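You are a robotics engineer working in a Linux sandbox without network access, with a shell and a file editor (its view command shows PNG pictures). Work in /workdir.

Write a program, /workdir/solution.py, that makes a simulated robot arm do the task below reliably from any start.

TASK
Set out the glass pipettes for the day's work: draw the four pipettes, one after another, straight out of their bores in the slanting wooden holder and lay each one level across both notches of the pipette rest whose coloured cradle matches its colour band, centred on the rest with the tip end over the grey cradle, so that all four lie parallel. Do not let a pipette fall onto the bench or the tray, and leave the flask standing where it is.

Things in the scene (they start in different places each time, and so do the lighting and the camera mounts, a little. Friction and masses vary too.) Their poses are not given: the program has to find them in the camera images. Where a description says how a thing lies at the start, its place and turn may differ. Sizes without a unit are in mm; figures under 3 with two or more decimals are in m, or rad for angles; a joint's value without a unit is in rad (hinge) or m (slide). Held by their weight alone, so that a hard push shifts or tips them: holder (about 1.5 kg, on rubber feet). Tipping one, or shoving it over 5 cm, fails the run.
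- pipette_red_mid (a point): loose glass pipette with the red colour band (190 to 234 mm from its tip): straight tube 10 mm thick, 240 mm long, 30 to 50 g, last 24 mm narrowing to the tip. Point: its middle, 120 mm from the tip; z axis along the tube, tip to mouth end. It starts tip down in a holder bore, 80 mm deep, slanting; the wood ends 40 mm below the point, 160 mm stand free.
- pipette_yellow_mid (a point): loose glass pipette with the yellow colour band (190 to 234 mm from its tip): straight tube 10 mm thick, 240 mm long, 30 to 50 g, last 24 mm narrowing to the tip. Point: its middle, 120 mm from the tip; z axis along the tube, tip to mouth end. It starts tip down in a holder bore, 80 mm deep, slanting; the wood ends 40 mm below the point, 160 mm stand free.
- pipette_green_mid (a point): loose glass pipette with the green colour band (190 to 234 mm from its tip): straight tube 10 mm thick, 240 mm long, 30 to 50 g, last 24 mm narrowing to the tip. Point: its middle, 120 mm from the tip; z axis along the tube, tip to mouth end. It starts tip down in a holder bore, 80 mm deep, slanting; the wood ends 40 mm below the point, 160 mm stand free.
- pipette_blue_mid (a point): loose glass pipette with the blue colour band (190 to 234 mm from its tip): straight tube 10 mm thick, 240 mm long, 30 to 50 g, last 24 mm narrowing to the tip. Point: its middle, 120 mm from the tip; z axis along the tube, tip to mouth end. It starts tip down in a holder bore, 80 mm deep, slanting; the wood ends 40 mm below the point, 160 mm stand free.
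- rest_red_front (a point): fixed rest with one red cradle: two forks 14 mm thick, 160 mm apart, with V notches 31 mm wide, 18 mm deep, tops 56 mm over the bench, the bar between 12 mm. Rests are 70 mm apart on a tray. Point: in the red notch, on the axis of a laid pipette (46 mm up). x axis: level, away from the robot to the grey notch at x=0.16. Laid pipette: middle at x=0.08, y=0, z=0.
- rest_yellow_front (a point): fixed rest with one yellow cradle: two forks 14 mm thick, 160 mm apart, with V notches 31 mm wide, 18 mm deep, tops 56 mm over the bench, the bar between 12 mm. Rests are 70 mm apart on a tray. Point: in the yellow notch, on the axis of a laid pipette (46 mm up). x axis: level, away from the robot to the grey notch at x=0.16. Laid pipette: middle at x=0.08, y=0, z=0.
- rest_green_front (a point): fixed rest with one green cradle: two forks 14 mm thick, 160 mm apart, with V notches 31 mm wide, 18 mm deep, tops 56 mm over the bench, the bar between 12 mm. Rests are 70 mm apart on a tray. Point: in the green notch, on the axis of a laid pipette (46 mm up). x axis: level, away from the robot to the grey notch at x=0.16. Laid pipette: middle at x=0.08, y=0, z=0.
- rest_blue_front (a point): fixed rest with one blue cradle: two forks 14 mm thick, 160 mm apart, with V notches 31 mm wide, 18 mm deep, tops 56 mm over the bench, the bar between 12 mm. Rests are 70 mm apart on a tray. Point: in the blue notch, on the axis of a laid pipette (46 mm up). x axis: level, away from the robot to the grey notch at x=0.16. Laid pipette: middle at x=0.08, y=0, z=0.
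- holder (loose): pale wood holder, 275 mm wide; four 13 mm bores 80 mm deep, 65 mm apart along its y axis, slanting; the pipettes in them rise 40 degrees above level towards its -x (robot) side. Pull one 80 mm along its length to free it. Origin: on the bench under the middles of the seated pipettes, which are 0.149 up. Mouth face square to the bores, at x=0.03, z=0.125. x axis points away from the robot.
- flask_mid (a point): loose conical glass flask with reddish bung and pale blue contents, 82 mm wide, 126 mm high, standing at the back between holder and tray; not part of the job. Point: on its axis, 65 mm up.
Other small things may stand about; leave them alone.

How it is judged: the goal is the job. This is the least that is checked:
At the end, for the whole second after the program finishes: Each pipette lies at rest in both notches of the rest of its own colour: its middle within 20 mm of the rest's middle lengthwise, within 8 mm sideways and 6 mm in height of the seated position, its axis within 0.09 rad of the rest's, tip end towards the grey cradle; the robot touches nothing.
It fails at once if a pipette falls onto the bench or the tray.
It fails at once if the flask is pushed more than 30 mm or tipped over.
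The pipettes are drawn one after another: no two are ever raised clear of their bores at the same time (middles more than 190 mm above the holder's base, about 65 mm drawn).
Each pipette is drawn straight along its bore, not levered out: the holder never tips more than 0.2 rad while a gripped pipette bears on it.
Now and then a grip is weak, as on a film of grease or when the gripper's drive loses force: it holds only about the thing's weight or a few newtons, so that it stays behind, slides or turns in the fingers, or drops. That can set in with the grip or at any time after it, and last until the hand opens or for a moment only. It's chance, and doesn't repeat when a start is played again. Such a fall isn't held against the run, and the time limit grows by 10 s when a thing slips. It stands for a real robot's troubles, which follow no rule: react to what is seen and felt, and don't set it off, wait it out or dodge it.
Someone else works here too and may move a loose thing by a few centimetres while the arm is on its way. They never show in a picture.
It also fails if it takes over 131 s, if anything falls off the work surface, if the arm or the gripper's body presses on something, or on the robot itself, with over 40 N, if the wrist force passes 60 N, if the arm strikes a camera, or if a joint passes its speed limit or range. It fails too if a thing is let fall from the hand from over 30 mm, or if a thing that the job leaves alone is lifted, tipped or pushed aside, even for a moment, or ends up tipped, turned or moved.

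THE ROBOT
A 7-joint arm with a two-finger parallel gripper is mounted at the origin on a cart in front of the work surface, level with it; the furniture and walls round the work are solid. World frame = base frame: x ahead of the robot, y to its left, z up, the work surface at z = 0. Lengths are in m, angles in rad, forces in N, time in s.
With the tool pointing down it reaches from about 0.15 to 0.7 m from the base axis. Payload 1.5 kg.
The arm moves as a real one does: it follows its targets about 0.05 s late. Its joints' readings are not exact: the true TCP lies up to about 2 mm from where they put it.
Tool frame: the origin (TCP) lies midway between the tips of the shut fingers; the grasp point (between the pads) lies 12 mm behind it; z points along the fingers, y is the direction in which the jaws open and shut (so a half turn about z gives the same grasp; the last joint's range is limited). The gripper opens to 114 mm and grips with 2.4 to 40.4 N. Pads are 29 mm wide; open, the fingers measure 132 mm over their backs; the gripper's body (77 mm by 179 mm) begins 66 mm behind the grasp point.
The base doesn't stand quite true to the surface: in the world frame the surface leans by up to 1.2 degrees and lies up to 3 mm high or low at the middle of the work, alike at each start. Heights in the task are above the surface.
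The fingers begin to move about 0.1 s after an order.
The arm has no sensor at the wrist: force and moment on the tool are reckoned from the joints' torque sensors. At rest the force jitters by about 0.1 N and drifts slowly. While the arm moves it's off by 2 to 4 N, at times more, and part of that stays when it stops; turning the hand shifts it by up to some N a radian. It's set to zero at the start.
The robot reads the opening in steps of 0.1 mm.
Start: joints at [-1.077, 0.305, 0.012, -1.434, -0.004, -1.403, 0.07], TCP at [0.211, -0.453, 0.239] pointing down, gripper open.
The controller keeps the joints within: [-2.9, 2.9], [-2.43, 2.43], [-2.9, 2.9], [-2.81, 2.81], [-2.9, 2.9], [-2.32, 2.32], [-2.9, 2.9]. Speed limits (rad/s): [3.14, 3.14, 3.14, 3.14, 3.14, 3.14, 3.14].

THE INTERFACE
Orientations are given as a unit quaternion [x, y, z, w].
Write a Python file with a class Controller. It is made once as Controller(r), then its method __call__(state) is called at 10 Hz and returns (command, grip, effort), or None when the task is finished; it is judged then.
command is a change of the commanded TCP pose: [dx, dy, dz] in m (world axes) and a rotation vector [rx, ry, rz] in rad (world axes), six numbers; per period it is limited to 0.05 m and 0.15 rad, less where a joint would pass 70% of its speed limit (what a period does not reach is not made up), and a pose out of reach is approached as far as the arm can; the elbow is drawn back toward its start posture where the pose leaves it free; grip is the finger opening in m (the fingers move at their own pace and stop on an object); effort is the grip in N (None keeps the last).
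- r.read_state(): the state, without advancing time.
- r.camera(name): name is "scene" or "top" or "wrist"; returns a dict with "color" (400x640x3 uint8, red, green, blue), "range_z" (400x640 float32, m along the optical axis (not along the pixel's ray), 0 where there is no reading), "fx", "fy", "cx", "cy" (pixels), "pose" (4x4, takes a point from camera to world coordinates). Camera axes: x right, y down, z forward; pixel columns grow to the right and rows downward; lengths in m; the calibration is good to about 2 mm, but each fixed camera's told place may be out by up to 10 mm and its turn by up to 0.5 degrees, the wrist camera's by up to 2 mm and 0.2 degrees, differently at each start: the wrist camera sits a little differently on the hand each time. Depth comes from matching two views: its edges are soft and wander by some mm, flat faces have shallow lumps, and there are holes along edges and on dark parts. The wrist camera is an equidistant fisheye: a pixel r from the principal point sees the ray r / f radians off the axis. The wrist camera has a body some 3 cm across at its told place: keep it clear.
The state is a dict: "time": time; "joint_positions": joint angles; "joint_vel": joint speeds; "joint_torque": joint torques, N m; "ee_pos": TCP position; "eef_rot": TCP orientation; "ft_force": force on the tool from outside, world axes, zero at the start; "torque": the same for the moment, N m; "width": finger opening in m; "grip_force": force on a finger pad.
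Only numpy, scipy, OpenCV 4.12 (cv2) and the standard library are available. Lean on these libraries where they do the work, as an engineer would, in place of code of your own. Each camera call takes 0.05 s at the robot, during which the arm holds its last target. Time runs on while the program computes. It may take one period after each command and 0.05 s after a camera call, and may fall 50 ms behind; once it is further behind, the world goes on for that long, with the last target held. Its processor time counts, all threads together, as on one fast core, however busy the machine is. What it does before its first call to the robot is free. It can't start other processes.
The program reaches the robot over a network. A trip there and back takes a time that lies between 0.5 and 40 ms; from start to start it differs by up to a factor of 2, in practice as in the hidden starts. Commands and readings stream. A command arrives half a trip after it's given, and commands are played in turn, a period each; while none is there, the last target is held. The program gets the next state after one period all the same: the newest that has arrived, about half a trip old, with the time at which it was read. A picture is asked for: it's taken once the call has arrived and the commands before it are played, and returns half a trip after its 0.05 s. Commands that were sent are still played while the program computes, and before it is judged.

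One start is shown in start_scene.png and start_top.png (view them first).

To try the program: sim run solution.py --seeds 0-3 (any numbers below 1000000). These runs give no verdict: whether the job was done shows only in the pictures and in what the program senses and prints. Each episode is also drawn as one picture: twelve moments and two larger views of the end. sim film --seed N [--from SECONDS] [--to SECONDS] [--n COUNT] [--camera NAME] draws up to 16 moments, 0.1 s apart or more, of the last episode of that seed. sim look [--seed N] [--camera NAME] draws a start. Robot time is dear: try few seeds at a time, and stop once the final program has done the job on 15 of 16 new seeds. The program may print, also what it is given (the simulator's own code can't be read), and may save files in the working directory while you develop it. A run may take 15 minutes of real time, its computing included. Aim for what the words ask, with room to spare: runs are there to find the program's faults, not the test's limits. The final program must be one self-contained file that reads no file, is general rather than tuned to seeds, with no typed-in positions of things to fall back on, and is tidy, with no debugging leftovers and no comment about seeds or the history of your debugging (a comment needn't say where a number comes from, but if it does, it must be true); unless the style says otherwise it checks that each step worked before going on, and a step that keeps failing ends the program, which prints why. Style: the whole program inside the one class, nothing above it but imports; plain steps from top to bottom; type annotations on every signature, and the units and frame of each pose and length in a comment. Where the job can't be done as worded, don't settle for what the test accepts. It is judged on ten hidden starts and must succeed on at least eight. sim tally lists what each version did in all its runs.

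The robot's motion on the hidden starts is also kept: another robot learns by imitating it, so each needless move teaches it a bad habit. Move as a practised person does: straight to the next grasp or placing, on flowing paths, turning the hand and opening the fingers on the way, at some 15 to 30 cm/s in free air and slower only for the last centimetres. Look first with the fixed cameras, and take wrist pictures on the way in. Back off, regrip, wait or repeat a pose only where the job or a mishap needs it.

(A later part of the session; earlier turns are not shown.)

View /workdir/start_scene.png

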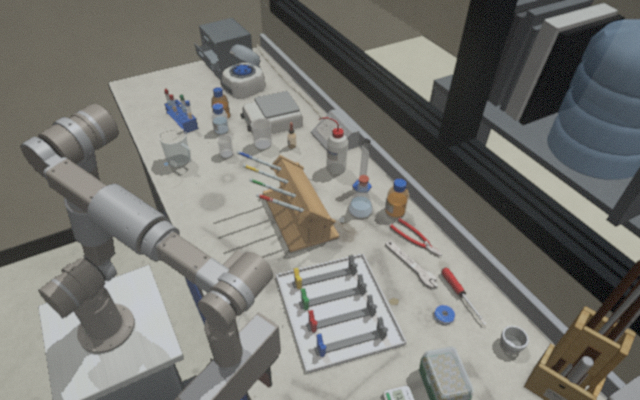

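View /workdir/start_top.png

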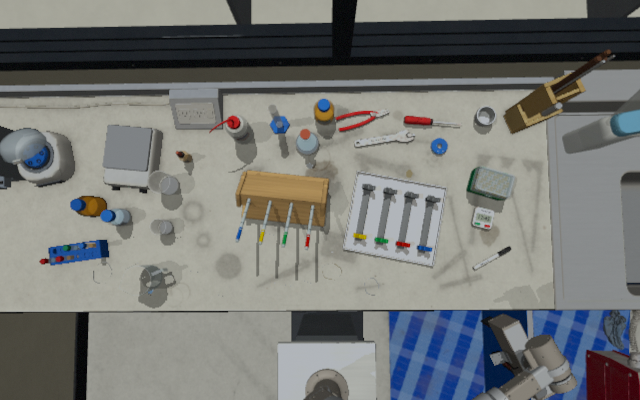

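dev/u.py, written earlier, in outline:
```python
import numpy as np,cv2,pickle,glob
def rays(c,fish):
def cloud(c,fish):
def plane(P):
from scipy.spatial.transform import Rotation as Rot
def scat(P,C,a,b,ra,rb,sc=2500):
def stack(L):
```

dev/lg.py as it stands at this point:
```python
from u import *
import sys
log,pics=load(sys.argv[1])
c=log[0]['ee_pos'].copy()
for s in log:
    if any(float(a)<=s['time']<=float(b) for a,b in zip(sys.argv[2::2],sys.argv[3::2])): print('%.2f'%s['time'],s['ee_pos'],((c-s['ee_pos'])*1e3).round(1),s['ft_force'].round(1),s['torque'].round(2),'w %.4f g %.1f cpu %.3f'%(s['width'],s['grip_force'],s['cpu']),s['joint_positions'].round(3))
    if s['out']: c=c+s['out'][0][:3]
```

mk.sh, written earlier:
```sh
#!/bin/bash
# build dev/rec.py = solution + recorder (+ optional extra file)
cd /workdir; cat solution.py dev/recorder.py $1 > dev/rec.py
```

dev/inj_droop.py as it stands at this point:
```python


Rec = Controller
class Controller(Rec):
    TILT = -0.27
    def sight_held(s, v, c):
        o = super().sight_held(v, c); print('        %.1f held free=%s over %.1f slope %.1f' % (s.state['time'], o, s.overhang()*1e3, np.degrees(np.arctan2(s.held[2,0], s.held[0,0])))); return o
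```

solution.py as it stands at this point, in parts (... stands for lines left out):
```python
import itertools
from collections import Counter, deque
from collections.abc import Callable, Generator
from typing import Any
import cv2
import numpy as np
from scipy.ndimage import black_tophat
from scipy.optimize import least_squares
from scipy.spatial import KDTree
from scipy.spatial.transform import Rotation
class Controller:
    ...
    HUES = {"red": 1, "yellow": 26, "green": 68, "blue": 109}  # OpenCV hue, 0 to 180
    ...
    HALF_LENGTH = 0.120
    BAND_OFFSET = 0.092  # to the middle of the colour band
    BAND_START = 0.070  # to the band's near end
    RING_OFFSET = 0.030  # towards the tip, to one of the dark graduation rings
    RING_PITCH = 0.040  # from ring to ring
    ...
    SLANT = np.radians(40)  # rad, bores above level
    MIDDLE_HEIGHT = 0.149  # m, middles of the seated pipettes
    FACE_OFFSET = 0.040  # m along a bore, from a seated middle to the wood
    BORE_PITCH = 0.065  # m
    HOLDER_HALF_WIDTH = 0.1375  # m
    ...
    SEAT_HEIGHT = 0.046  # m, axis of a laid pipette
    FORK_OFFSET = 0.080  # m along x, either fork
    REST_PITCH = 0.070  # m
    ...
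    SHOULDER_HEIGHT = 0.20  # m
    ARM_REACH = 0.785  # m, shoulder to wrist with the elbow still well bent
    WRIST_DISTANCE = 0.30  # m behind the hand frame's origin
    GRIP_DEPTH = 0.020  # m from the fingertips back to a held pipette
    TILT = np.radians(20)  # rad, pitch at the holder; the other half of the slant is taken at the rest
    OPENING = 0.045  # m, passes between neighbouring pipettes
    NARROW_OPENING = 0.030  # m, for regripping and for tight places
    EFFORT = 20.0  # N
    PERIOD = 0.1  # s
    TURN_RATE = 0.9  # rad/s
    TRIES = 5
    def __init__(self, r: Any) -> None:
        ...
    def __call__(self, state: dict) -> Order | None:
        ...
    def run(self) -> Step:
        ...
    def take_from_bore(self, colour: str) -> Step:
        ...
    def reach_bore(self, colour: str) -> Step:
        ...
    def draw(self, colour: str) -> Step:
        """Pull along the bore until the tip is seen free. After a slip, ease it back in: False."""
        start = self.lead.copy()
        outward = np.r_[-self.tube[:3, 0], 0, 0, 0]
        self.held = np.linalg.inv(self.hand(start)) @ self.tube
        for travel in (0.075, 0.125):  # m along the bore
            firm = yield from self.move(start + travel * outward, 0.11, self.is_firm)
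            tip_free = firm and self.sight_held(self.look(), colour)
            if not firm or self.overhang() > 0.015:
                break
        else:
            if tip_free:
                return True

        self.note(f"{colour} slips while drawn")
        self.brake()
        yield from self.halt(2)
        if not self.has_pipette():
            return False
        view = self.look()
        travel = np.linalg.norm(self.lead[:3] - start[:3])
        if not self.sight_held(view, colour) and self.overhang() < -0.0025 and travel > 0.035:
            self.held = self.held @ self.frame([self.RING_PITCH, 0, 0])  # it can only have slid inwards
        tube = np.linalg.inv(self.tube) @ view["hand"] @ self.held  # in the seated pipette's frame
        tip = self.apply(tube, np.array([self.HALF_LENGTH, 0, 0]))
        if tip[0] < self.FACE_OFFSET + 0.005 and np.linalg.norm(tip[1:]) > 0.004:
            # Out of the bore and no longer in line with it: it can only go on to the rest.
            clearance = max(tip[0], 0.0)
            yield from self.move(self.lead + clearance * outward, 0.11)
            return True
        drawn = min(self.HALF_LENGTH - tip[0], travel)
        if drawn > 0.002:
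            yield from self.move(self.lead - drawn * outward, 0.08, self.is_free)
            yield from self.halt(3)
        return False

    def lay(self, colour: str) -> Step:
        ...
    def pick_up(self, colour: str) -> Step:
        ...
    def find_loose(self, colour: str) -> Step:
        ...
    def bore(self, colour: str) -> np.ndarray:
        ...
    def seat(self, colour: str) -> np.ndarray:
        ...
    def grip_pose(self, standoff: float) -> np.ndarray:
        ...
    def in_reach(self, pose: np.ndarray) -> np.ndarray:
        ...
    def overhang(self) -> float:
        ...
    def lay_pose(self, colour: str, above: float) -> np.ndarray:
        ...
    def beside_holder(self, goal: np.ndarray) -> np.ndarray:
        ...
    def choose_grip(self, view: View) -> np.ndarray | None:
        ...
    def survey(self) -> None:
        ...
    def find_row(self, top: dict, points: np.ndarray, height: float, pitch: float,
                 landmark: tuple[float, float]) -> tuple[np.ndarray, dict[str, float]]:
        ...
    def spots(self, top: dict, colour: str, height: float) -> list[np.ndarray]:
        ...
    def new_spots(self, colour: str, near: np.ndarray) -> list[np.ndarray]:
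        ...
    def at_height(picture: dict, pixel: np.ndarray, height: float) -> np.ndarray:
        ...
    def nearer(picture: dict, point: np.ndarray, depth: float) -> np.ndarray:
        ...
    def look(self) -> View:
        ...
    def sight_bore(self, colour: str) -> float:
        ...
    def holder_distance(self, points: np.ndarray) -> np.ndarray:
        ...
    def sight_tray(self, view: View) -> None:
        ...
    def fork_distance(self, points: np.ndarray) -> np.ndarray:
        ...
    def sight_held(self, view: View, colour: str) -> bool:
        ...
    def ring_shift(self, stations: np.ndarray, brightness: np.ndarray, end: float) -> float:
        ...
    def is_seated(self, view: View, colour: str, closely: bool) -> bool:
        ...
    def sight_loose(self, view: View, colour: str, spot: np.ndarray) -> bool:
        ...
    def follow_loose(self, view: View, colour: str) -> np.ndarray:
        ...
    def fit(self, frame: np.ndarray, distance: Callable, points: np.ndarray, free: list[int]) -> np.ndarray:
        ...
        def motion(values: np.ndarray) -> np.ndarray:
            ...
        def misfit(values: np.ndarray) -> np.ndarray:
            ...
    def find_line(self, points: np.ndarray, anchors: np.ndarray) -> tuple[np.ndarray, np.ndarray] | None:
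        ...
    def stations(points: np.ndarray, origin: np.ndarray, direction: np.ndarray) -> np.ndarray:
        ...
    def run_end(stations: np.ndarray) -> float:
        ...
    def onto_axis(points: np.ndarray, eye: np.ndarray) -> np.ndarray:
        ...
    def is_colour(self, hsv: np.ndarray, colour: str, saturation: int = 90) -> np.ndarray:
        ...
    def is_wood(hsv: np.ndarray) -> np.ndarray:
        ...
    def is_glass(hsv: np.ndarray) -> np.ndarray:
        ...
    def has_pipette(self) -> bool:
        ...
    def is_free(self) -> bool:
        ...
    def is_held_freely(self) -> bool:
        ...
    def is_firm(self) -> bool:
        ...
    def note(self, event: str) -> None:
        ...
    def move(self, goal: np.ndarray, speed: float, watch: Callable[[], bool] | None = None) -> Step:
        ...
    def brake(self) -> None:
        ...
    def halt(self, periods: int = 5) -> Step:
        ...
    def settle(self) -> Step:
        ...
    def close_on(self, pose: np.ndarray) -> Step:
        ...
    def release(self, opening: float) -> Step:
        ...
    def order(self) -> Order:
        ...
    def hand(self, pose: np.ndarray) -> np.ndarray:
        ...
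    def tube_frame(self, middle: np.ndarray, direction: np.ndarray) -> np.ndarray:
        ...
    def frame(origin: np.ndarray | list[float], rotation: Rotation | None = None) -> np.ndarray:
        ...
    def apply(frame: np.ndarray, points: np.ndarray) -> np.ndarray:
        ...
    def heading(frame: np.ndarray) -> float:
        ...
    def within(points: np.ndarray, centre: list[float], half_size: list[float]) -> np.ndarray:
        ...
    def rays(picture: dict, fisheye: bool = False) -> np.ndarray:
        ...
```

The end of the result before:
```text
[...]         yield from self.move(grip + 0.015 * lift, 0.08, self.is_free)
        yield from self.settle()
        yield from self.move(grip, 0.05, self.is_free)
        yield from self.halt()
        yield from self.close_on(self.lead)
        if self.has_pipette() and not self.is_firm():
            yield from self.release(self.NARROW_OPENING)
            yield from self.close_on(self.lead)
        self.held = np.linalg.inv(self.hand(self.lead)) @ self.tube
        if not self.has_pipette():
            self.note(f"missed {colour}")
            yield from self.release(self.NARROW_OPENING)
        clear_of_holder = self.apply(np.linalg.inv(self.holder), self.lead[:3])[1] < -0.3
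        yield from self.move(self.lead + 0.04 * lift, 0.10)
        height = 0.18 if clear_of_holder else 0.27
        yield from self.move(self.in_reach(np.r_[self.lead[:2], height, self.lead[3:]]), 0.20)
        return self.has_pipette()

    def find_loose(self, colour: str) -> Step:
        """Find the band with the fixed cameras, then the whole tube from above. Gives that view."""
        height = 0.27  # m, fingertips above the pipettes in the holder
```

```bash
cd /workdir; python3 - <<'E'
s=open('solution.py').read()
def rep(a,b):
    global s
    assert s.count(a)==1,a
    s=s.replace(a,b)
rep('''        tip = self.apply(tube, np.array([self.HALF_LENGTH, 0, 0]))
        if tip[0] < self.FACE_OFFSET + 0.005 and np.linalg.norm(tip[1:]) > 0.004:
            # Out of the bore and no longer in line with it: it can only go on to the rest.
            clearance = max(tip[0], 0.0)
            yield from self.move(self.lead + clearance * outward, 0.11)
            return True
        drawn = min(self.HALF_LENGTH - tip[0], travel)
''','''        tip = self.apply(tube, np.array([self.HALF_LENGTH, 0, 0]))[0]  # m into the bore's direction
        if tip < self.FACE_OFFSET + 0.005:  # as good as out, so it goes on to the rest
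            yield from self.move(self.lead + max(tip, 0.0) * outward, 0.11)
            return True
        drawn = min(self.HALF_LENGTH - tip, travel)
''')
rep("# m into the bore's direction","# m along the bore")
open('solution.py','w').write(s)
E
cat > dev/inj_grease.py <<'E'


Rec = Controller
class Controller(Rec):
    def __init__(s, r):
        super().__init__(r); s.rg = np.random.default_rng(); s.plan = []; s.at = None
    def draw(s, colour):
        if colour not in s.plan:
            s.plan.append(colour); k = len(s.plan); s.felt = k == 4
            dt, dur = [(0, 9), (s.rg.uniform(0, .3), s.rg.uniform(.25, .45)), (s.rg.uniform(.3, .5), s.rg.uniform(.2, .3)), (s.rg.uniform(.7, 1.1), 9)][k-1]
            s.at = s.state['time'] + dt; s.until = s.at + dur; print('INJECT %.1f +%.1f for %.1f felt=%s' % (s.at, dt, dur, s.felt))
        return (yield from super().draw(colour))
    def is_firm(s): return s.is_held_freely() if s.at and not s.felt else super().is_firm()
    def sight_held(s, v, c):
        o = super().sight_held(v, c); print('        %.1f held free=%s over %.1f slope %.1f' % (s.state['time'], o, s.overhang()*1e3, np.degrees(np.arctan2(s.held[2,0], s.held[0,0])))); return o
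    def order(s):
        c, g, e = super().order()
        if g > 0: s.at = None
        if s.at and s.at <= s.state['time'] < s.until:
            if s.felt: e = 2.4
            else: g = 0.0115
        return c, g, e
E
dev/mk.sh dev/inj_grease.py; time sim run dev/rec.py --seeds 11,19,24 | grep -v "weak="
```

```text
seed 11: ran (58.51 s)
  peaks (forces smoothed over 0.04 s; joint_speed as a share of its limit): {'wrist_N': 19.09, 'joint_speed': 0.55}
  printed:
    INJECT 5.0 +0.0 for 9.0 felt=False
            5.7 held free=False over 44.8 slope 19.8
      5.7 s  green slips while drawn
            6.0 held free=False over 52.6 slope 19.8
            8.7 held free=False over -2.2 slope 19.7
            9.3 held free=True over -0.9 slope 19.9
            12.0 held free=True over -1.2 slope 19.9
            12.5 held free=True over 0.4 slope 19.9
            13.5 held free=True over -1.0 slope 20.0
            held overhang -1.0 slope 20.0 roll 0.00 pitch -0.35
     14.2 s  green laid
    INJECT 19.0 +0.0 for 0.3 felt=False
            19.7 held free=False over 17.4 slope 19.4
     19.7 s  yellow slips while drawn
            20.0 held free=False over 18.0 slope 19.8
     22.2 s  yellow slips while drawn
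            22.4 held free=False over -1.3 slope 19.7
            24.4 held free=False over 0.8 slope 19.8
            25.0 held free=True over 3.6 slope 19.9
            27.1 held free=True over 2.6 slope 19.8
            27.6 held free=True over 2.3 slope 19.9
            28.6 held free=True over 3.1 slope 20.0
            held overhang 3.1 slope 20.0 roll 0.00 pitch -0.35
     29.4 s  yellow laid
    INJECT 34.1 +0.3 for 0.2 felt=False
            34.5 held free=False over 20.3 slope 16.4
     34.5 s  red slips while drawn
            34.8 held free=False over 24.9 slope 16.7
     37.0 s  red slips while drawn
            37.1 held free=False over -1.4 slope 20.0
            39.1 held free=False over 1.6 slope 19.8
            39.7 held free=True over 3.9 slope 20.0
            42.4 held free=True over 2.6 slope 19.9
            42.9 held free=True over 2.9 slope 20.0
            43.9 held free=True over 3.2 slope 19.9
            held overhang 3.2 slope 19.9 roll 0.00 pitch -0.35
     44.6 s  red laid
    INJECT 50.7 +1.1 for 9.0 felt=True
            50.3 held free=False over 0.7 slope 19.6
            50.9 held free=True over 3.4 slope 19.1
            54.4 held free=True over 1.7 slope 18.9
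            54.8 held free=True over 2.2 slope 18.7
            55.8 held free=True over 2.2 slope 19.6
            held overhang 2.2 slope 19.6 roll 0.00 pitch -0.33
     56.6 s  blue laid
    saved r_1799226014443347305 max cpu 0.125 q6 [-1.73 -0.48] q4 -1.08
seed 19: ran (52.39 s, 0.07 s of it while the program computed)
  peaks (forces smoothed over 0.04 s; joint_speed as a share of its limit): {'wrist_N': 17.24, 'joint_speed': 0.59}
  printed:
    INJECT 4.9 +0.0 for 9.0 felt=False
            5.6 held free=False over 44.6 slope 19.4
      5.6 s  red slips while drawn
            5.9 held free=False over 53.6 slope 19.5
      7.8 s  red slips while drawn
            8.0 held free=False over 2.4 slope 19.5
            10.4 held free=False over -1.6 slope 19.3
            11.0 held free=True over -1.2 slope 19.5
            12.6 held free=True over -0.8 slope 19.5
            13.0 held free=True over -2.7 slope 19.5
            14.0 held free=True over -1.1 slope 19.5
            held overhang -1.1 slope 19.5 roll 0.00 pitch -0.34
     14.8 s  red laid
    INJECT 18.6 +0.1 for 0.3 felt=False
            19.2 held free=False over 26.3 slope 19.1
     19.2 s  blue slips while drawn
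            19.5 held free=False over 26.2 slope 19.1
            22.4 held free=False over -0.8 slope 19.4
            22.9 held free=True over 0.2 slope 19.6
            24.5 held free=True over -0.4 slope 19.5
            25.0 held free=True over 0.4 slope 19.6
            26.0 held free=True over -0.3 slope 19.6
            held overhang -0.3 slope 19.6 roll 0.07 pitch -0.34
     26.8 s  blue laid
    INJECT 30.9 +0.3 for 0.3 felt=False
            31.3 held free=False over 19.9 slope 15.8
     31.3 s  green slips while drawn
            31.6 held free=False over 27.3 slope 16.1
            34.5 held free=False over 0.7 slope 19.3
            35.0 held free=True over 2.7 slope 19.4
            37.2 held free=True over 1.2 slope 19.4
            37.7 held free=True over 1.2 slope 19.4
            38.7 held free=True over 2.3 slope 19.7
            held overhang 2.3 slope 19.7 roll 0.00 pitch -0.34
     39.5 s  green laid
    INJECT 44.8 +0.9 for 9.0 felt=True
            44.6 held free=False over -0.0 slope 19.3
     45.0 s  yellow slips while drawn
            45.2 held free=True over 0.9 slope 19.3
            48.2 held free=True over 0.5 slope 19.3
            48.7 held free=True over 0.5 slope 19.3
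            49.7 held free=True over 0.8 slope 19.5
            held overhang 0.8 slope 19.5 roll 0.00 pitch -0.34
     50.5 s  yellow laid
    saved r_1799225997799694871 max cpu 0.141 q6 [-1.87 -0.49] q4 -0.70
seed 24: ran (48.88 s)
  peaks (forces smoothed over 0.04 s; joint_speed as a share of its limit): {'wrist_N': 16.96, 'joint_speed': 0.5}
  printed:
    INJECT 4.8 +0.0 for 9.0 felt=False
            5.5 held free=False over 47.4 slope 19.5
      5.5 s  yellow slips while drawn
            5.8 held free=False over 53.9 slope 19.7
            8.2 held free=False over -1.8 slope 19.2
            8.7 held free=True over 0.6 slope 19.7
            10.1 held free=True over 1.0 slope 19.6
            10.6 held free=True over 1.0 slope 19.6
            11.5 held free=True over 0.4 slope 19.8
            held overhang 0.4 slope 19.8 roll 0.39 pitch -0.34
     12.3 s  yellow laid
    INJECT 16.0 +0.1 for 0.4 felt=False
            16.6 held free=False over 30.5 slope 18.5
     16.6 s  red slips while drawn
            16.9 held free=False over 30.6 slope 18.6
            19.6 held free=False over -0.7 slope 19.4
            20.2 held free=True over 1.1 slope 19.7
            21.7 held free=True over -0.4 slope 19.7
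            22.1 held free=True over -0.0 slope 19.6
            23.1 held free=True over -0.0 slope 19.6
            held overhang -0.0 slope 19.6 roll 0.00 pitch -0.34
     23.9 s  red laid
    INJECT 28.1 +0.3 for 0.3 felt=False
            28.5 held free=False over 20.4 slope 15.7
     28.5 s  blue slips while drawn
            28.7 held free=False over 25.9 slope 16.1
            31.5 held free=False over -2.9 slope 19.3
            32.1 held free=True over -2.1 slope 19.4
            34.0 held free=True over -0.7 slope 19.5
            34.5 held free=True over -0.6 slope 19.5
            35.5 held free=True over -0.9 slope 19.5
            held overhang -0.9 slope 19.5 roll 0.00 pitch -0.34
     36.2 s  blue laid
    INJECT 41.4 +0.7 for 9.0 felt=True
            41.3 held free=False over 0.4 slope 20.9
     41.6 s  green slips while drawn
            41.8 held free=False over 0.3 slope 21.3
            44.8 held free=True over 1.4 slope 21.2
            45.2 held free=True over 2.9 slope 21.2
            46.2 held free=True over 3.1 slope 21.3
            held overhang 3.1 slope 21.3 roll 0.00 pitch -0.37
     47.0 s  green laid
    saved r_1799225939880475448 max cpu 0.156 q6 [-1.95 -0.48] q4 -0.57
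seed 11 drawn, picture: /workdir/pics/film_51_11.png
seed 19 drawn, picture: /workdir/pics/film_51_19.png
seed 24 drawn, picture: /workdir/pics/film_51_24.png
3 run

real	4m34.215s
user	0m0.044s
sys	0m0.024s
```

```bash
cd /workdir; python3 - <<'E'
import sys;sys.path.insert(0,'dev')
from u import *
for n in('347305','694871','475448'):
    log,_=load(n);print(n,[(round(s['time'],1),s['ft_force'].round().tolist()) for s in log if np.linalg.norm(s['ft_force'])>8])
E
python3 dev/lg.py 347305 19.6 22.6 | cut -c1-120
```

```text
347305 [(35.2, [1.0, -1.0, 8.0]), (35.4, [-1.0, -1.0, 12.0]), (35.5, [-2.0, -2.0, 15.0]), (35.5, [-3.0, -0.0, 19.0]), (35.6, [-2.0, -0.0, 18.0]), (35.8, [7.0, 2.0, -2.0])]
694871 [(32.2, [-2.0, 2.0, 9.0]), (32.3, [-3.0, 2.0, 14.0]), (32.4, [-5.0, 2.0, 15.0]), (32.5, [-6.0, 2.0, 16.0])]
475448 [(29.3, [-5.0, 0.0, 10.0]), (29.4, [-7.0, 1.0, 13.0]), (29.5, [-7.0, 0.0, 14.0]), (29.6, [-7.0, -0.0, 14.0])]
19.68 [0.3421 0.2637 0.1583] [-4.   1.1  2.8] [ 3.1 -1.6 -2.2] [ 0.   -0.19 -0.16] w 0.0091 g 20.0 cpu 0.060 [ 0.525  0.
19.87 [0.3355 0.264  0.164 ] [ 2.6  0.8 -2.9] [ 1.8 -0.7 -0.4] [-0.01 -0.25 -0.04] w 0.0092 g 20.0 cpu 0.000 [ 0.535  0.
19.97 [0.3365 0.2627 0.1641] [ 1.6  2.1 -2.9] [ 2.5 -0.2 -1.4] [ 0.02 -0.23 -0.05] w 0.0091 g 20.0 cpu 0.066 [ 0.532  0.
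20.15 [0.3369 0.2625 0.1639] [ 2.3  2.4 -3.7] [ 2.   0.5 -0.9] [ 0.03 -0.23 -0.01] w 0.0090 g 11.4 cpu 0.000 [ 0.532  0.
20.25 [0.3372 0.2626 0.1624] [ 4.2  2.3 -4.1] [ 2.4  1.8 -0.6] [ 0.01 -0.25  0.06] w 0.0089 g 11.4 cpu 0.000 [ 0.532  0.
20.35 [0.3393 0.2632 0.1598] [ 5.5  1.9 -4.3] [ 1.5 -0.1  0.1] [ 0.03 -0.27 -0.04] w 0.0089 g 11.4 cpu 0.000 [ 0.532  0.
20.45 [0.3431 0.264  0.1566] [ 6.1  1.3 -4.8] [ 1.  -0.9  0.1] [ 0.02 -0.27 -0.08] w 0.0089 g 11.4 cpu 0.001 [ 0.531  0.
20.55 [0.3479 0.2647 0.1525] [ 6.8  0.7 -5.4] [ 0.4 -1.2  1.6] [ 0.03 -0.34 -0.07] w 0.0089 g 11.4 cpu 0.000 [ 0.527  0.
20.65 [0.3541 0.2644 0.1478] [ 5.1  1.2 -4.4] [ 0.3 -0.  -0.2] [ 0.05 -0.33 -0.02] w 0.0089 g 11.4 cpu 0.000 [ 0.522  0.
20.75 [0.3588 0.2639 0.1442] [ 3.7  1.8 -3.6] [1.7 0.2 0.3] [ 0.04 -0.35 -0.03] w 0.0089 g 11.4 cpu 0.000 [ 0.518  0.454
20.85 [0.3619 0.2641 0.1418] [ 2.9  1.6 -3. ] [ 1.4 -0.4  0.6] [ 0.07 -0.38 -0.07] w 0.0089 g 11.4 cpu 0.001 [ 0.516  0.
20.95 [0.3626 0.2647 0.1405] [ 3.3  1.1 -2.7] [-0.6  0.4  0.9] [-0.03 -0.13  0.01] w 0.0089 g 11.4 cpu 0.001 [ 0.515  0.
21.05 [0.3646 0.2651 0.1397] [ 1.2  0.7 -1.9] [1.2 0.5 1.5] [ 0.1 -0.4 -0. ] w 0.0135 g 0.0 cpu 0.000 [ 0.515  0.469  0.
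21.15 [0.3651 0.2642 0.1398] [ 0.8  1.6 -2. ] [1.9 1.6 1.2] [ 0.04 -0.34  0.05] w 0.0239 g 0.0 cpu 0.000 [ 0.514  0.469 
21.25 [0.3651 0.2644 0.1397] [ 2.1  1.4 -3. ] [2.5 1.4 1.8] [ 0.03 -0.32  0.02] w 0.0293 g 0.0 cpu 0.000 [ 0.514  0.469 
21.35 [0.3664 0.2647 0.1384] [ 3.5  1.3 -3.9] [ 1.8 -0.3  0.5] [ 0.03 -0.25 -0.05] w 0.0299 g 0.0 cpu 0.000 [ 0.514  0.4
21.45 [0.3691 0.2647 0.1359] [ 3.4  1.3 -3.7] [ 2.1 -0.3  0.8] [ 0.04 -0.29 -0.07] w 0.0300 g 0.0 cpu 0.000 [ 0.512  0.4
21.55 [0.372  0.2644 0.1336] [ 3.1  1.8 -3.6] [0.6 0.2 1. ] [ 0.04 -0.34  0.02] w 0.0300 g 0.0 cpu 0.000 [ 0.509  0.488 
21.65 [0.3747 0.2645 0.1313] [ 3.1  1.7 -3.5] [ 1.6  1.6 -0.2] [ 0.02 -0.24  0.04] w 0.0300 g 0.0 cpu 0.000 [ 0.507  0.4
21.75 [0.3771 0.2645 0.1293] [ 2.   1.8 -2.6] [2.3 1.  0.8] [ 0.04 -0.34  0.02] w 0.0300 g 0.0 cpu 0.000 [ 0.505  0.502 
21.85 [0.378  0.2645 0.1285] [ 1.1  1.7 -1.8] [1.1 0.4 0.3] [ 0.04 -0.33  0.01] w 0.0254 g 0.0 cpu 0.001 [ 0.504  0.504 
21.95 [0.3779 0.2646 0.1285] [ 1.2  1.7 -1.8] [0.6 0.8 0.5] [ 0.05 -0.31  0.02] w 0.0150 g 0.0 cpu 0.000 [ 0.504  0.504 
22.05 [0.3779 0.2646 0.1286] [ 1.2  1.6 -1.9] [1.7 0.  1.2] [ 0.06 -0.32 -0.04] w 0.0092 g 20.0 cpu 0.001 [ 0.504  0.504
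22.15 [0.3779 0.2646 0.1286] [ 1.2  1.7 -1.9] [ 2.2 -0.3  0.9] [ 0.06 -0.29 -0.06] w 0.0092 g 20.0 cpu 0.000 [ 0.504  0.
22.25 [0.3779 0.2646 0.1286] [-0.4  1.6 -0.5] [2.4 0.1 0.2] [ 0.05 -0.26 -0.04] w 0.0098 g 2.7 cpu 0.000 [ 0.504  0.504 
22.35 [0.3779 0.2646 0.1286] [-0.5  1.6 -0.5] [2.3 0.4 0.8] [ 0.07 -0.31 -0.03] w 0.0098 g 2.0 cpu 0.000 [ 0.505  0.504 
22.45 [0.3779 0.2646 0.1286] [-0.4  1.6 -0.5] [3.3 0.6 0.7] [ 0.06 -0.35 -0.03] w 0.0098 g 2.0 cpu 0.114 [ 0.505  0.504
```

```bash
cd /workdir; python3 - <<'E'
s=open('solution.py').read()
def rep(a,b):
    global s
    assert s.count(a)==1,a
    s=s.replace(a,b)
rep('''            yield from self.move(self.lead - drawn * outward, 0.08, self.is_free)
''','''            # A pipette that sagged in the fingers is lined up with its bore again on the way.
            sag = self.apply(tube, np.array([-self.overhang(), 0, 0]))[2]  # m, at the fingers
            inward = np.r_[self.tube[:3, :3] @ [drawn, 0, -sag], 0, 0, np.arcsin(tube[2, 0])]
            yield from self.move(self.lead + inward, 0.08, self.is_free)
''')
open('solution.py','w').write(s)
E
dev/mk.sh dev/inj_grease.py; time sim run dev/rec.py --seeds 11,19 | grep -v "held"; sed -n 262,420p solution.py
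```

```text
seed 11: ran (59.17 s, 0.06 s of it while the program computed)
  peaks (forces smoothed over 0.04 s; joint_speed as a share of its limit): {'wrist_N': 5.15, 'joint_speed': 0.43}
  printed:
    INJECT 5.0 +0.0 for 9.0 felt=False
       (5.2 weak=True force 0.0 width 0.0110)
       (5.4 weak=False force 0.0 width 0.0115)
      5.7 s  green slips while drawn
     14.3 s  green laid
    INJECT 19.3 +0.2 for 0.3 felt=False
       (19.5 weak=True force 0.0 width 0.0109)
       (19.7 weak=False force 0.0 width 0.0115)
     19.7 s  yellow slips while drawn
       (20.2 weak=True force 2.4 width 0.0099)
       (20.5 weak=False force 20.0 width 0.0095)
     27.8 s  yellow laid
    INJECT 32.7 +0.5 for 0.2 felt=False
       (33.0 weak=True force 0.1 width 0.0109)
       (33.1 weak=False force 0.0 width 0.0115)
     33.5 s  red slips while drawn
     42.8 s  red laid
    INJECT 48.7 +1.0 for 9.0 felt=True
       (48.2 weak=True force 9.2 width 0.0090)
     48.2 s  blue slips while drawn
       (49.1 weak=False force 20.0 width 0.0088)
     57.3 s  blue laid
    saved r_1799226296450279360 max cpu 0.351 q6 [-1.73 -0.48] q4 -1.08
seed 19: ran (51.22 s)
  peaks (forces smoothed over 0.04 s; joint_speed as a share of its limit): {'wrist_N': 5.43, 'joint_speed': 0.57}
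  printed:
    INJECT 4.9 +0.0 for 9.0 felt=False
       (5.1 weak=True force 0.0 width 0.0110)
       (5.3 weak=False force 0.0 width 0.0115)
      5.6 s  red slips while drawn
     12.6 s  red laid
    INJECT 16.6 +0.3 for 0.3 felt=False
       (16.9 weak=True force 0.0 width 0.0110)
       (17.1 weak=False force 0.0 width 0.0115)
     17.1 s  blue slips while drawn
     24.5 s  blue laid
    INJECT 28.8 +0.5 for 0.2 felt=False
       (29.1 weak=True force 0.0 width 0.0110)
       (29.2 weak=False force 0.0 width 0.0115)
     29.6 s  green slips while drawn
     38.3 s  green laid
    INJECT 43.6 +0.9 for 9.0 felt=True
       (43.7 weak=True force 2.4 width 0.0098)
     43.7 s  yellow slips while drawn
       (48.7 weak=False force 20.0 width 0.0093)
     49.3 s  yellow laid
    saved r_1799226266698305118 max cpu 0.279 q6 [-1.87 -0.49] q4 -0.70
seed 11 drawn, picture: /workdir/pics/film_53_11.png
seed 19 drawn, picture: /workdir/pics/film_53_19.png
2 run
        fell_at = self.lead[:3].copy()
        yield from self.move(self.in_reach(np.r_[self.lead[:2], height, self.lead[3], 0, 0]), 0.20)
        for aside in ([0.0, -0.16], [0.0, 0.16], None):  # m, world x and y, to uncover the bench
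            yield from self.halt()
            for spot in self.new_spots(colour, fell_at)[:2]:
                heading = np.arctan2(spot[1], spot[0])
                over = spot[:2] - 0.04 * np.array([np.cos(heading), np.sin(heading)])
                yield from self.move(self.in_reach(np.r_[over, height, heading, 0, 0]), 0.22)
                yield from self.halt()
                view = self.look()
                if self.sight_loose(view, colour, spot):
                    return view
            if aside:
                yield from self.move(self.in_reach(np.r_[fell_at[:2] + aside, height, self.lead[3:]]), 0.22)
        return None

    # ---------------------------------------------------------------- where the hand goes

    def bore(self, colour: str) -> np.ndarray:
        """Tube frame of a pipette seated in its bore."""
        slant = Rotation.from_euler("y", self.SLANT)
        return self.holder @ self.frame([0, self.bores[colour], self.MIDDLE_HEIGHT], slant)

    def seat(self, colour: str) -> np.ndarray:
        """Tube frame of a pipette lying on its rest."""
        return self.tray @ self.frame([0, self.rests[colour], self.SEAT_HEIGHT])

    def grip_pose(self, standoff: float) -> np.ndarray:
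        """Pose for the pipette in its bore, standoff (m) above its middle."""
        return self.in_reach(np.r_[self.tube[:3, 3] + [0, 0, standoff], self.heading(self.tube), 0, self.TILT])

    def in_reach(self, pose: np.ndarray) -> np.ndarray:
        """The pose, pitched just enough that the arm need not stretch out fully."""
        for change in sorted(np.linspace(-0.6, 0.6, 41), key=abs):
            pitched = pose + [0, 0, 0, 0, 0, change]
            wrist = self.apply(self.hand(pitched), np.array([0, 0, -self.WRIST_DISTANCE]))
            if np.linalg.norm(wrist - [0, 0, self.SHOULDER_HEIGHT]) < self.ARM_REACH:
                return pitched
        raise RuntimeError(f"{pose[:3].round(2)} is out of reach")

    def overhang(self) -> float:
        """How far (m) the held pipette's middle lies from the fingers, towards its tip."""
        return float(self.held[:3, 3] @ self.held[:3, 0])

    def lay_pose(self, colour: str, above: float) -> np.ndarray:
        """Pose that holds the pipette, as it now lies in the fingers, above (m) its seat."""
        seat = self.seat(colour)
        overhang = self.overhang()
        pinch = self.apply(self.held, np.array([-overhang, 0, 0]))  # hand frame, on the tube's axis
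        slope = np.arctan2(self.held[2, 0], self.held[0, 0])
        steepest = np.interp(np.linalg.norm(seat[:2, 3]), [0.48, 0.58], [0.45, 0.6])  # keeps the wrist bent
        pitch = np.clip(-slope, -steepest, 0.35)

        # Where the fingers stand along the rest (m from its middle): never on a fork.
        along, height = -overhang, above + 0.002
        if abs(abs(along) - self.FORK_OFFSET) < 0.03:
            along = np.sign(along) * (self.FORK_OFFSET + np.copysign(0.03, abs(along) - self.FORK_OFFSET))

        # A droop that the wrist cannot undo is aimed through the grey notch, which then levels it.
        droop = min(abs(slope + pitch), 1.2)
        if above > 0 and droop > 0:
            reach = min(self.FORK_OFFSET - along, (self.HALF_LENGTH + overhang - 0.02) * np.cos(droop))
            along, height = self.FORK_OFFSET - reach, height + reach * np.tan(droop)

        # The gripper's body leans away from a holder that stands close to the rest.
        cheek = np.c_[np.linspace(0.01, 0.09, 5), np.full(5, -self.HOLDER_HALF_WIDTH), np.zeros(5)]
        gap = self.apply(np.linalg.inv(seat) @ self.holder, cheek)[:, 1].min()
        roll = np.clip((0.11 - gap) / 0.08, 0, 0.45)

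        pose = np.r_[0, 0, 0, self.heading(seat), roll, pitch]
        pose[:3] = self.apply(seat, np.array([along, 0, height])) - self.apply(self.hand(pose), pinch)
        return pose

    def beside_holder(self, goal: np.ndarray) -> np.ndarray:
        """Pose on the way to goal where the hand passes the holder's end, high enough to clear it."""
        here, there = self.apply(np.linalg.inv(self.holder), np.array([self.lead[:3], goal[:3]]))[:, 1]
        edge = -self.HOLDER_HALF_WIDTH - 0.055  # m, holder y
        if max(here, there) < edge:
            return (self.lead + goal) / 2
        via = self.lead + np.clip((edge - here) / (there - here + 1e-9), 0.1, 0.9) * (goal - self.lead)
        via[2] = max(via[2], 0.21)
        return via

    def choose_grip(self, view: View) -> np.ndarray | None:
        """Pose on the loose tube, near its middle, where fingers and body come down freely."""
        points = view["points"][view["points"][:, 2] < 0.24]
        points = points[np.linalg.norm(points[:, :2] - self.tube[:2, 3], axis=1) < 0.2][::2]
        points = points[np.linalg.norm(self.apply(np.linalg.inv(self.tube), points)[:, 1:], axis=1) > 0.008]
        points = points[KDTree(points).query(points, k=[6])[0][:, 0] < 0.005]  # stray depth stands alone
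        azimuth = np.arctan2(self.tube[1, 3], self.tube[0, 3])
        turn = (self.heading(self.tube) - azimuth + np.pi) % (2 * np.pi) - np.pi
        yaw = azimuth + np.clip(turn, -2.7, 2.7)  # within the last joint's range
        pitch = np.clip(-np.arcsin(self.tube[2, 0]), -0.35, 0.35)
        best, least = None, np.inf
        leans = ((0, 0), (0.4, 0), (-0.4, 0), (0, -0.25))  # rad: roll, extra pitch
        places = (0, 0.02, -0.02, 0.04, -0.04, 0.06, -0.06, -0.085, -0.105)  # m from the middle to the tip
        depths = (0.016, 0.008, 0.0035, 0.001)  # m, fingertips past the tube's axis
        for (roll, lean), along, depth in itertools.product(leans, places, depths):
            cost = 200 * abs(along) + 30 * abs(roll + lean) + 0.03 / depth
            if cost >= least:
                continue
            pose = np.r_[self.apply(self.tube, np.array([along, 0, 0])), yaw, roll, pitch + lean]
            pose[:3] -= (self.GRIP_DEPTH - depth) * self.hand(pose)[:3, 2]
            x, y, z = self.apply(np.linalg.inv(self.hand(pose)), points).T
            body = (np.abs(x) < 0.045) & (np.abs(y) < 0.095) & (z < -0.055)
            fingers = (np.abs(x) < 0.017) & (np.abs(y) < 0.027) & (z < self.GRIP_DEPTH - 0.001)
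            cost += fingers.sum()
            if body.sum() < 5 and cost < least:
                best, least = pose, cost
        return best

    # ---------------------------------------------------------------- fixed cameras

    def survey(self) -> None:
        """Find holder and tray from above, and check the wrist camera against the finger pads."""
        self.first = {name: self.robot.camera(name) for name in ("top", "scene")}
        top = self.first["top"]
        points = self.apply(top["pose"], self.rays(top) * top["range_z"][..., None]).reshape(-1, 3)
        points = points[self.within(points, [0.45, 0, 0.1], [0.35, 0.6, 0.13])]
        bench = np.median(points[points[:, 2] < 0.03, 2])  # m, as this camera sees it
        points[:, 2] -= bench
        band_height = self.MIDDLE_HEIGHT + self.BAND_OFFSET * np.sin(self.SLANT)
        roof, grey_forks = (0.12, 0.135), (2 * self.FORK_OFFSET, 0.04)  # m beyond each row, m up
        row, self.bores = self.find_row(top, points, bench + band_height, self.BORE_PITCH, roof)
        self.holder = row @ self.frame([self.BAND_OFFSET * np.cos(self.SLANT), 0, 0])
        row, self.rests = self.find_row(top, points, bench + self.SEAT_HEIGHT, self.REST_PITCH, grey_forks)
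        self.tray = row @ self.frame([self.FORK_OFFSET, 0, 0])

        self.sent = self.frame(self.state["ee_pos"], Rotation.from_quat(self.state["eef_rot"]))  # TCP
        hand = self.sent @ self.frame([0, 0, -self.GRIP_DEPTH])
        self.lead = np.r_[hand[:3, 3], Rotation.from_matrix(hand[:3, :3] * [1, -1, -1]).as_euler("ZXY")]
        self.trail = deque([self.lead] * 5, maxlen=5)

        wrist = self.robot.camera("wrist")
        self.wrist_rays = self.rays(wrist, fisheye=True)
        self.told_mount = np.linalg.inv(hand) @ wrist["pose"]  # camera to hand frame
        x, y, z = self.apply(self.told_mount, self.wrist_rays * wrist["range_z"][..., None]).reshape(-1, 3).T
        off_pad = np.abs(np.abs(y) - self.state["width"] / 2)
        pads = y[(np.abs(x) < 0.009) & (np.abs(z + 0.005) < 0.015) & (off_pad < 0.005)]
        left, right = pads[pads < 0], pads[pads > 0]
        skew = (np.median(left) + np.median(right)) / 2 if min(len(left), len(right)) > 20 else 0.0
        self.mount = self.frame([0, -skew, 0]) @ self.told_mount

    def find_row(self, top: dict, points: np.ndarray, height: float, pitch: float,
                 landmark: tuple[float, float]) -> tuple[np.ndarray, dict[str, float]]:
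        """Four spots, one of each colour, in a row at this height and pitch (m).

        The depth points (m, z from the bench) must show something at landmark: (m beyond the row, m up).
        Gives a frame on the bench under the row, y along it, and each colour's y (m), lowest first.
        """
        rows = np.array(list(itertools.product(*(self.spots(top, colour, height) for colour in self.HUES))))
        rows = rows.reshape(-1, 4, 2)
        places = (rows[..., 1].argsort(axis=1).argsort(axis=1) - 1.5)[..., None] * pitch
        centres = rows.mean(axis=1, keepdims=True)
        along = (places * (rows - centres)).sum(axis=1, keepdims=True)
        along /= np.linalg.norm(along, axis=2, keepdims=True)
        misfit = np.abs(rows - centres - places * along).max(axis=(1, 2))
        for best in sorted(np.flatnonzero(misfit < 0.009), key=misfit.__getitem__):
            yaw = np.arctan2(-along[best, 0, 0], along[best, 0, 1])

real	3m54.018s
user	0m0.048s
sys	0m0.009s
```

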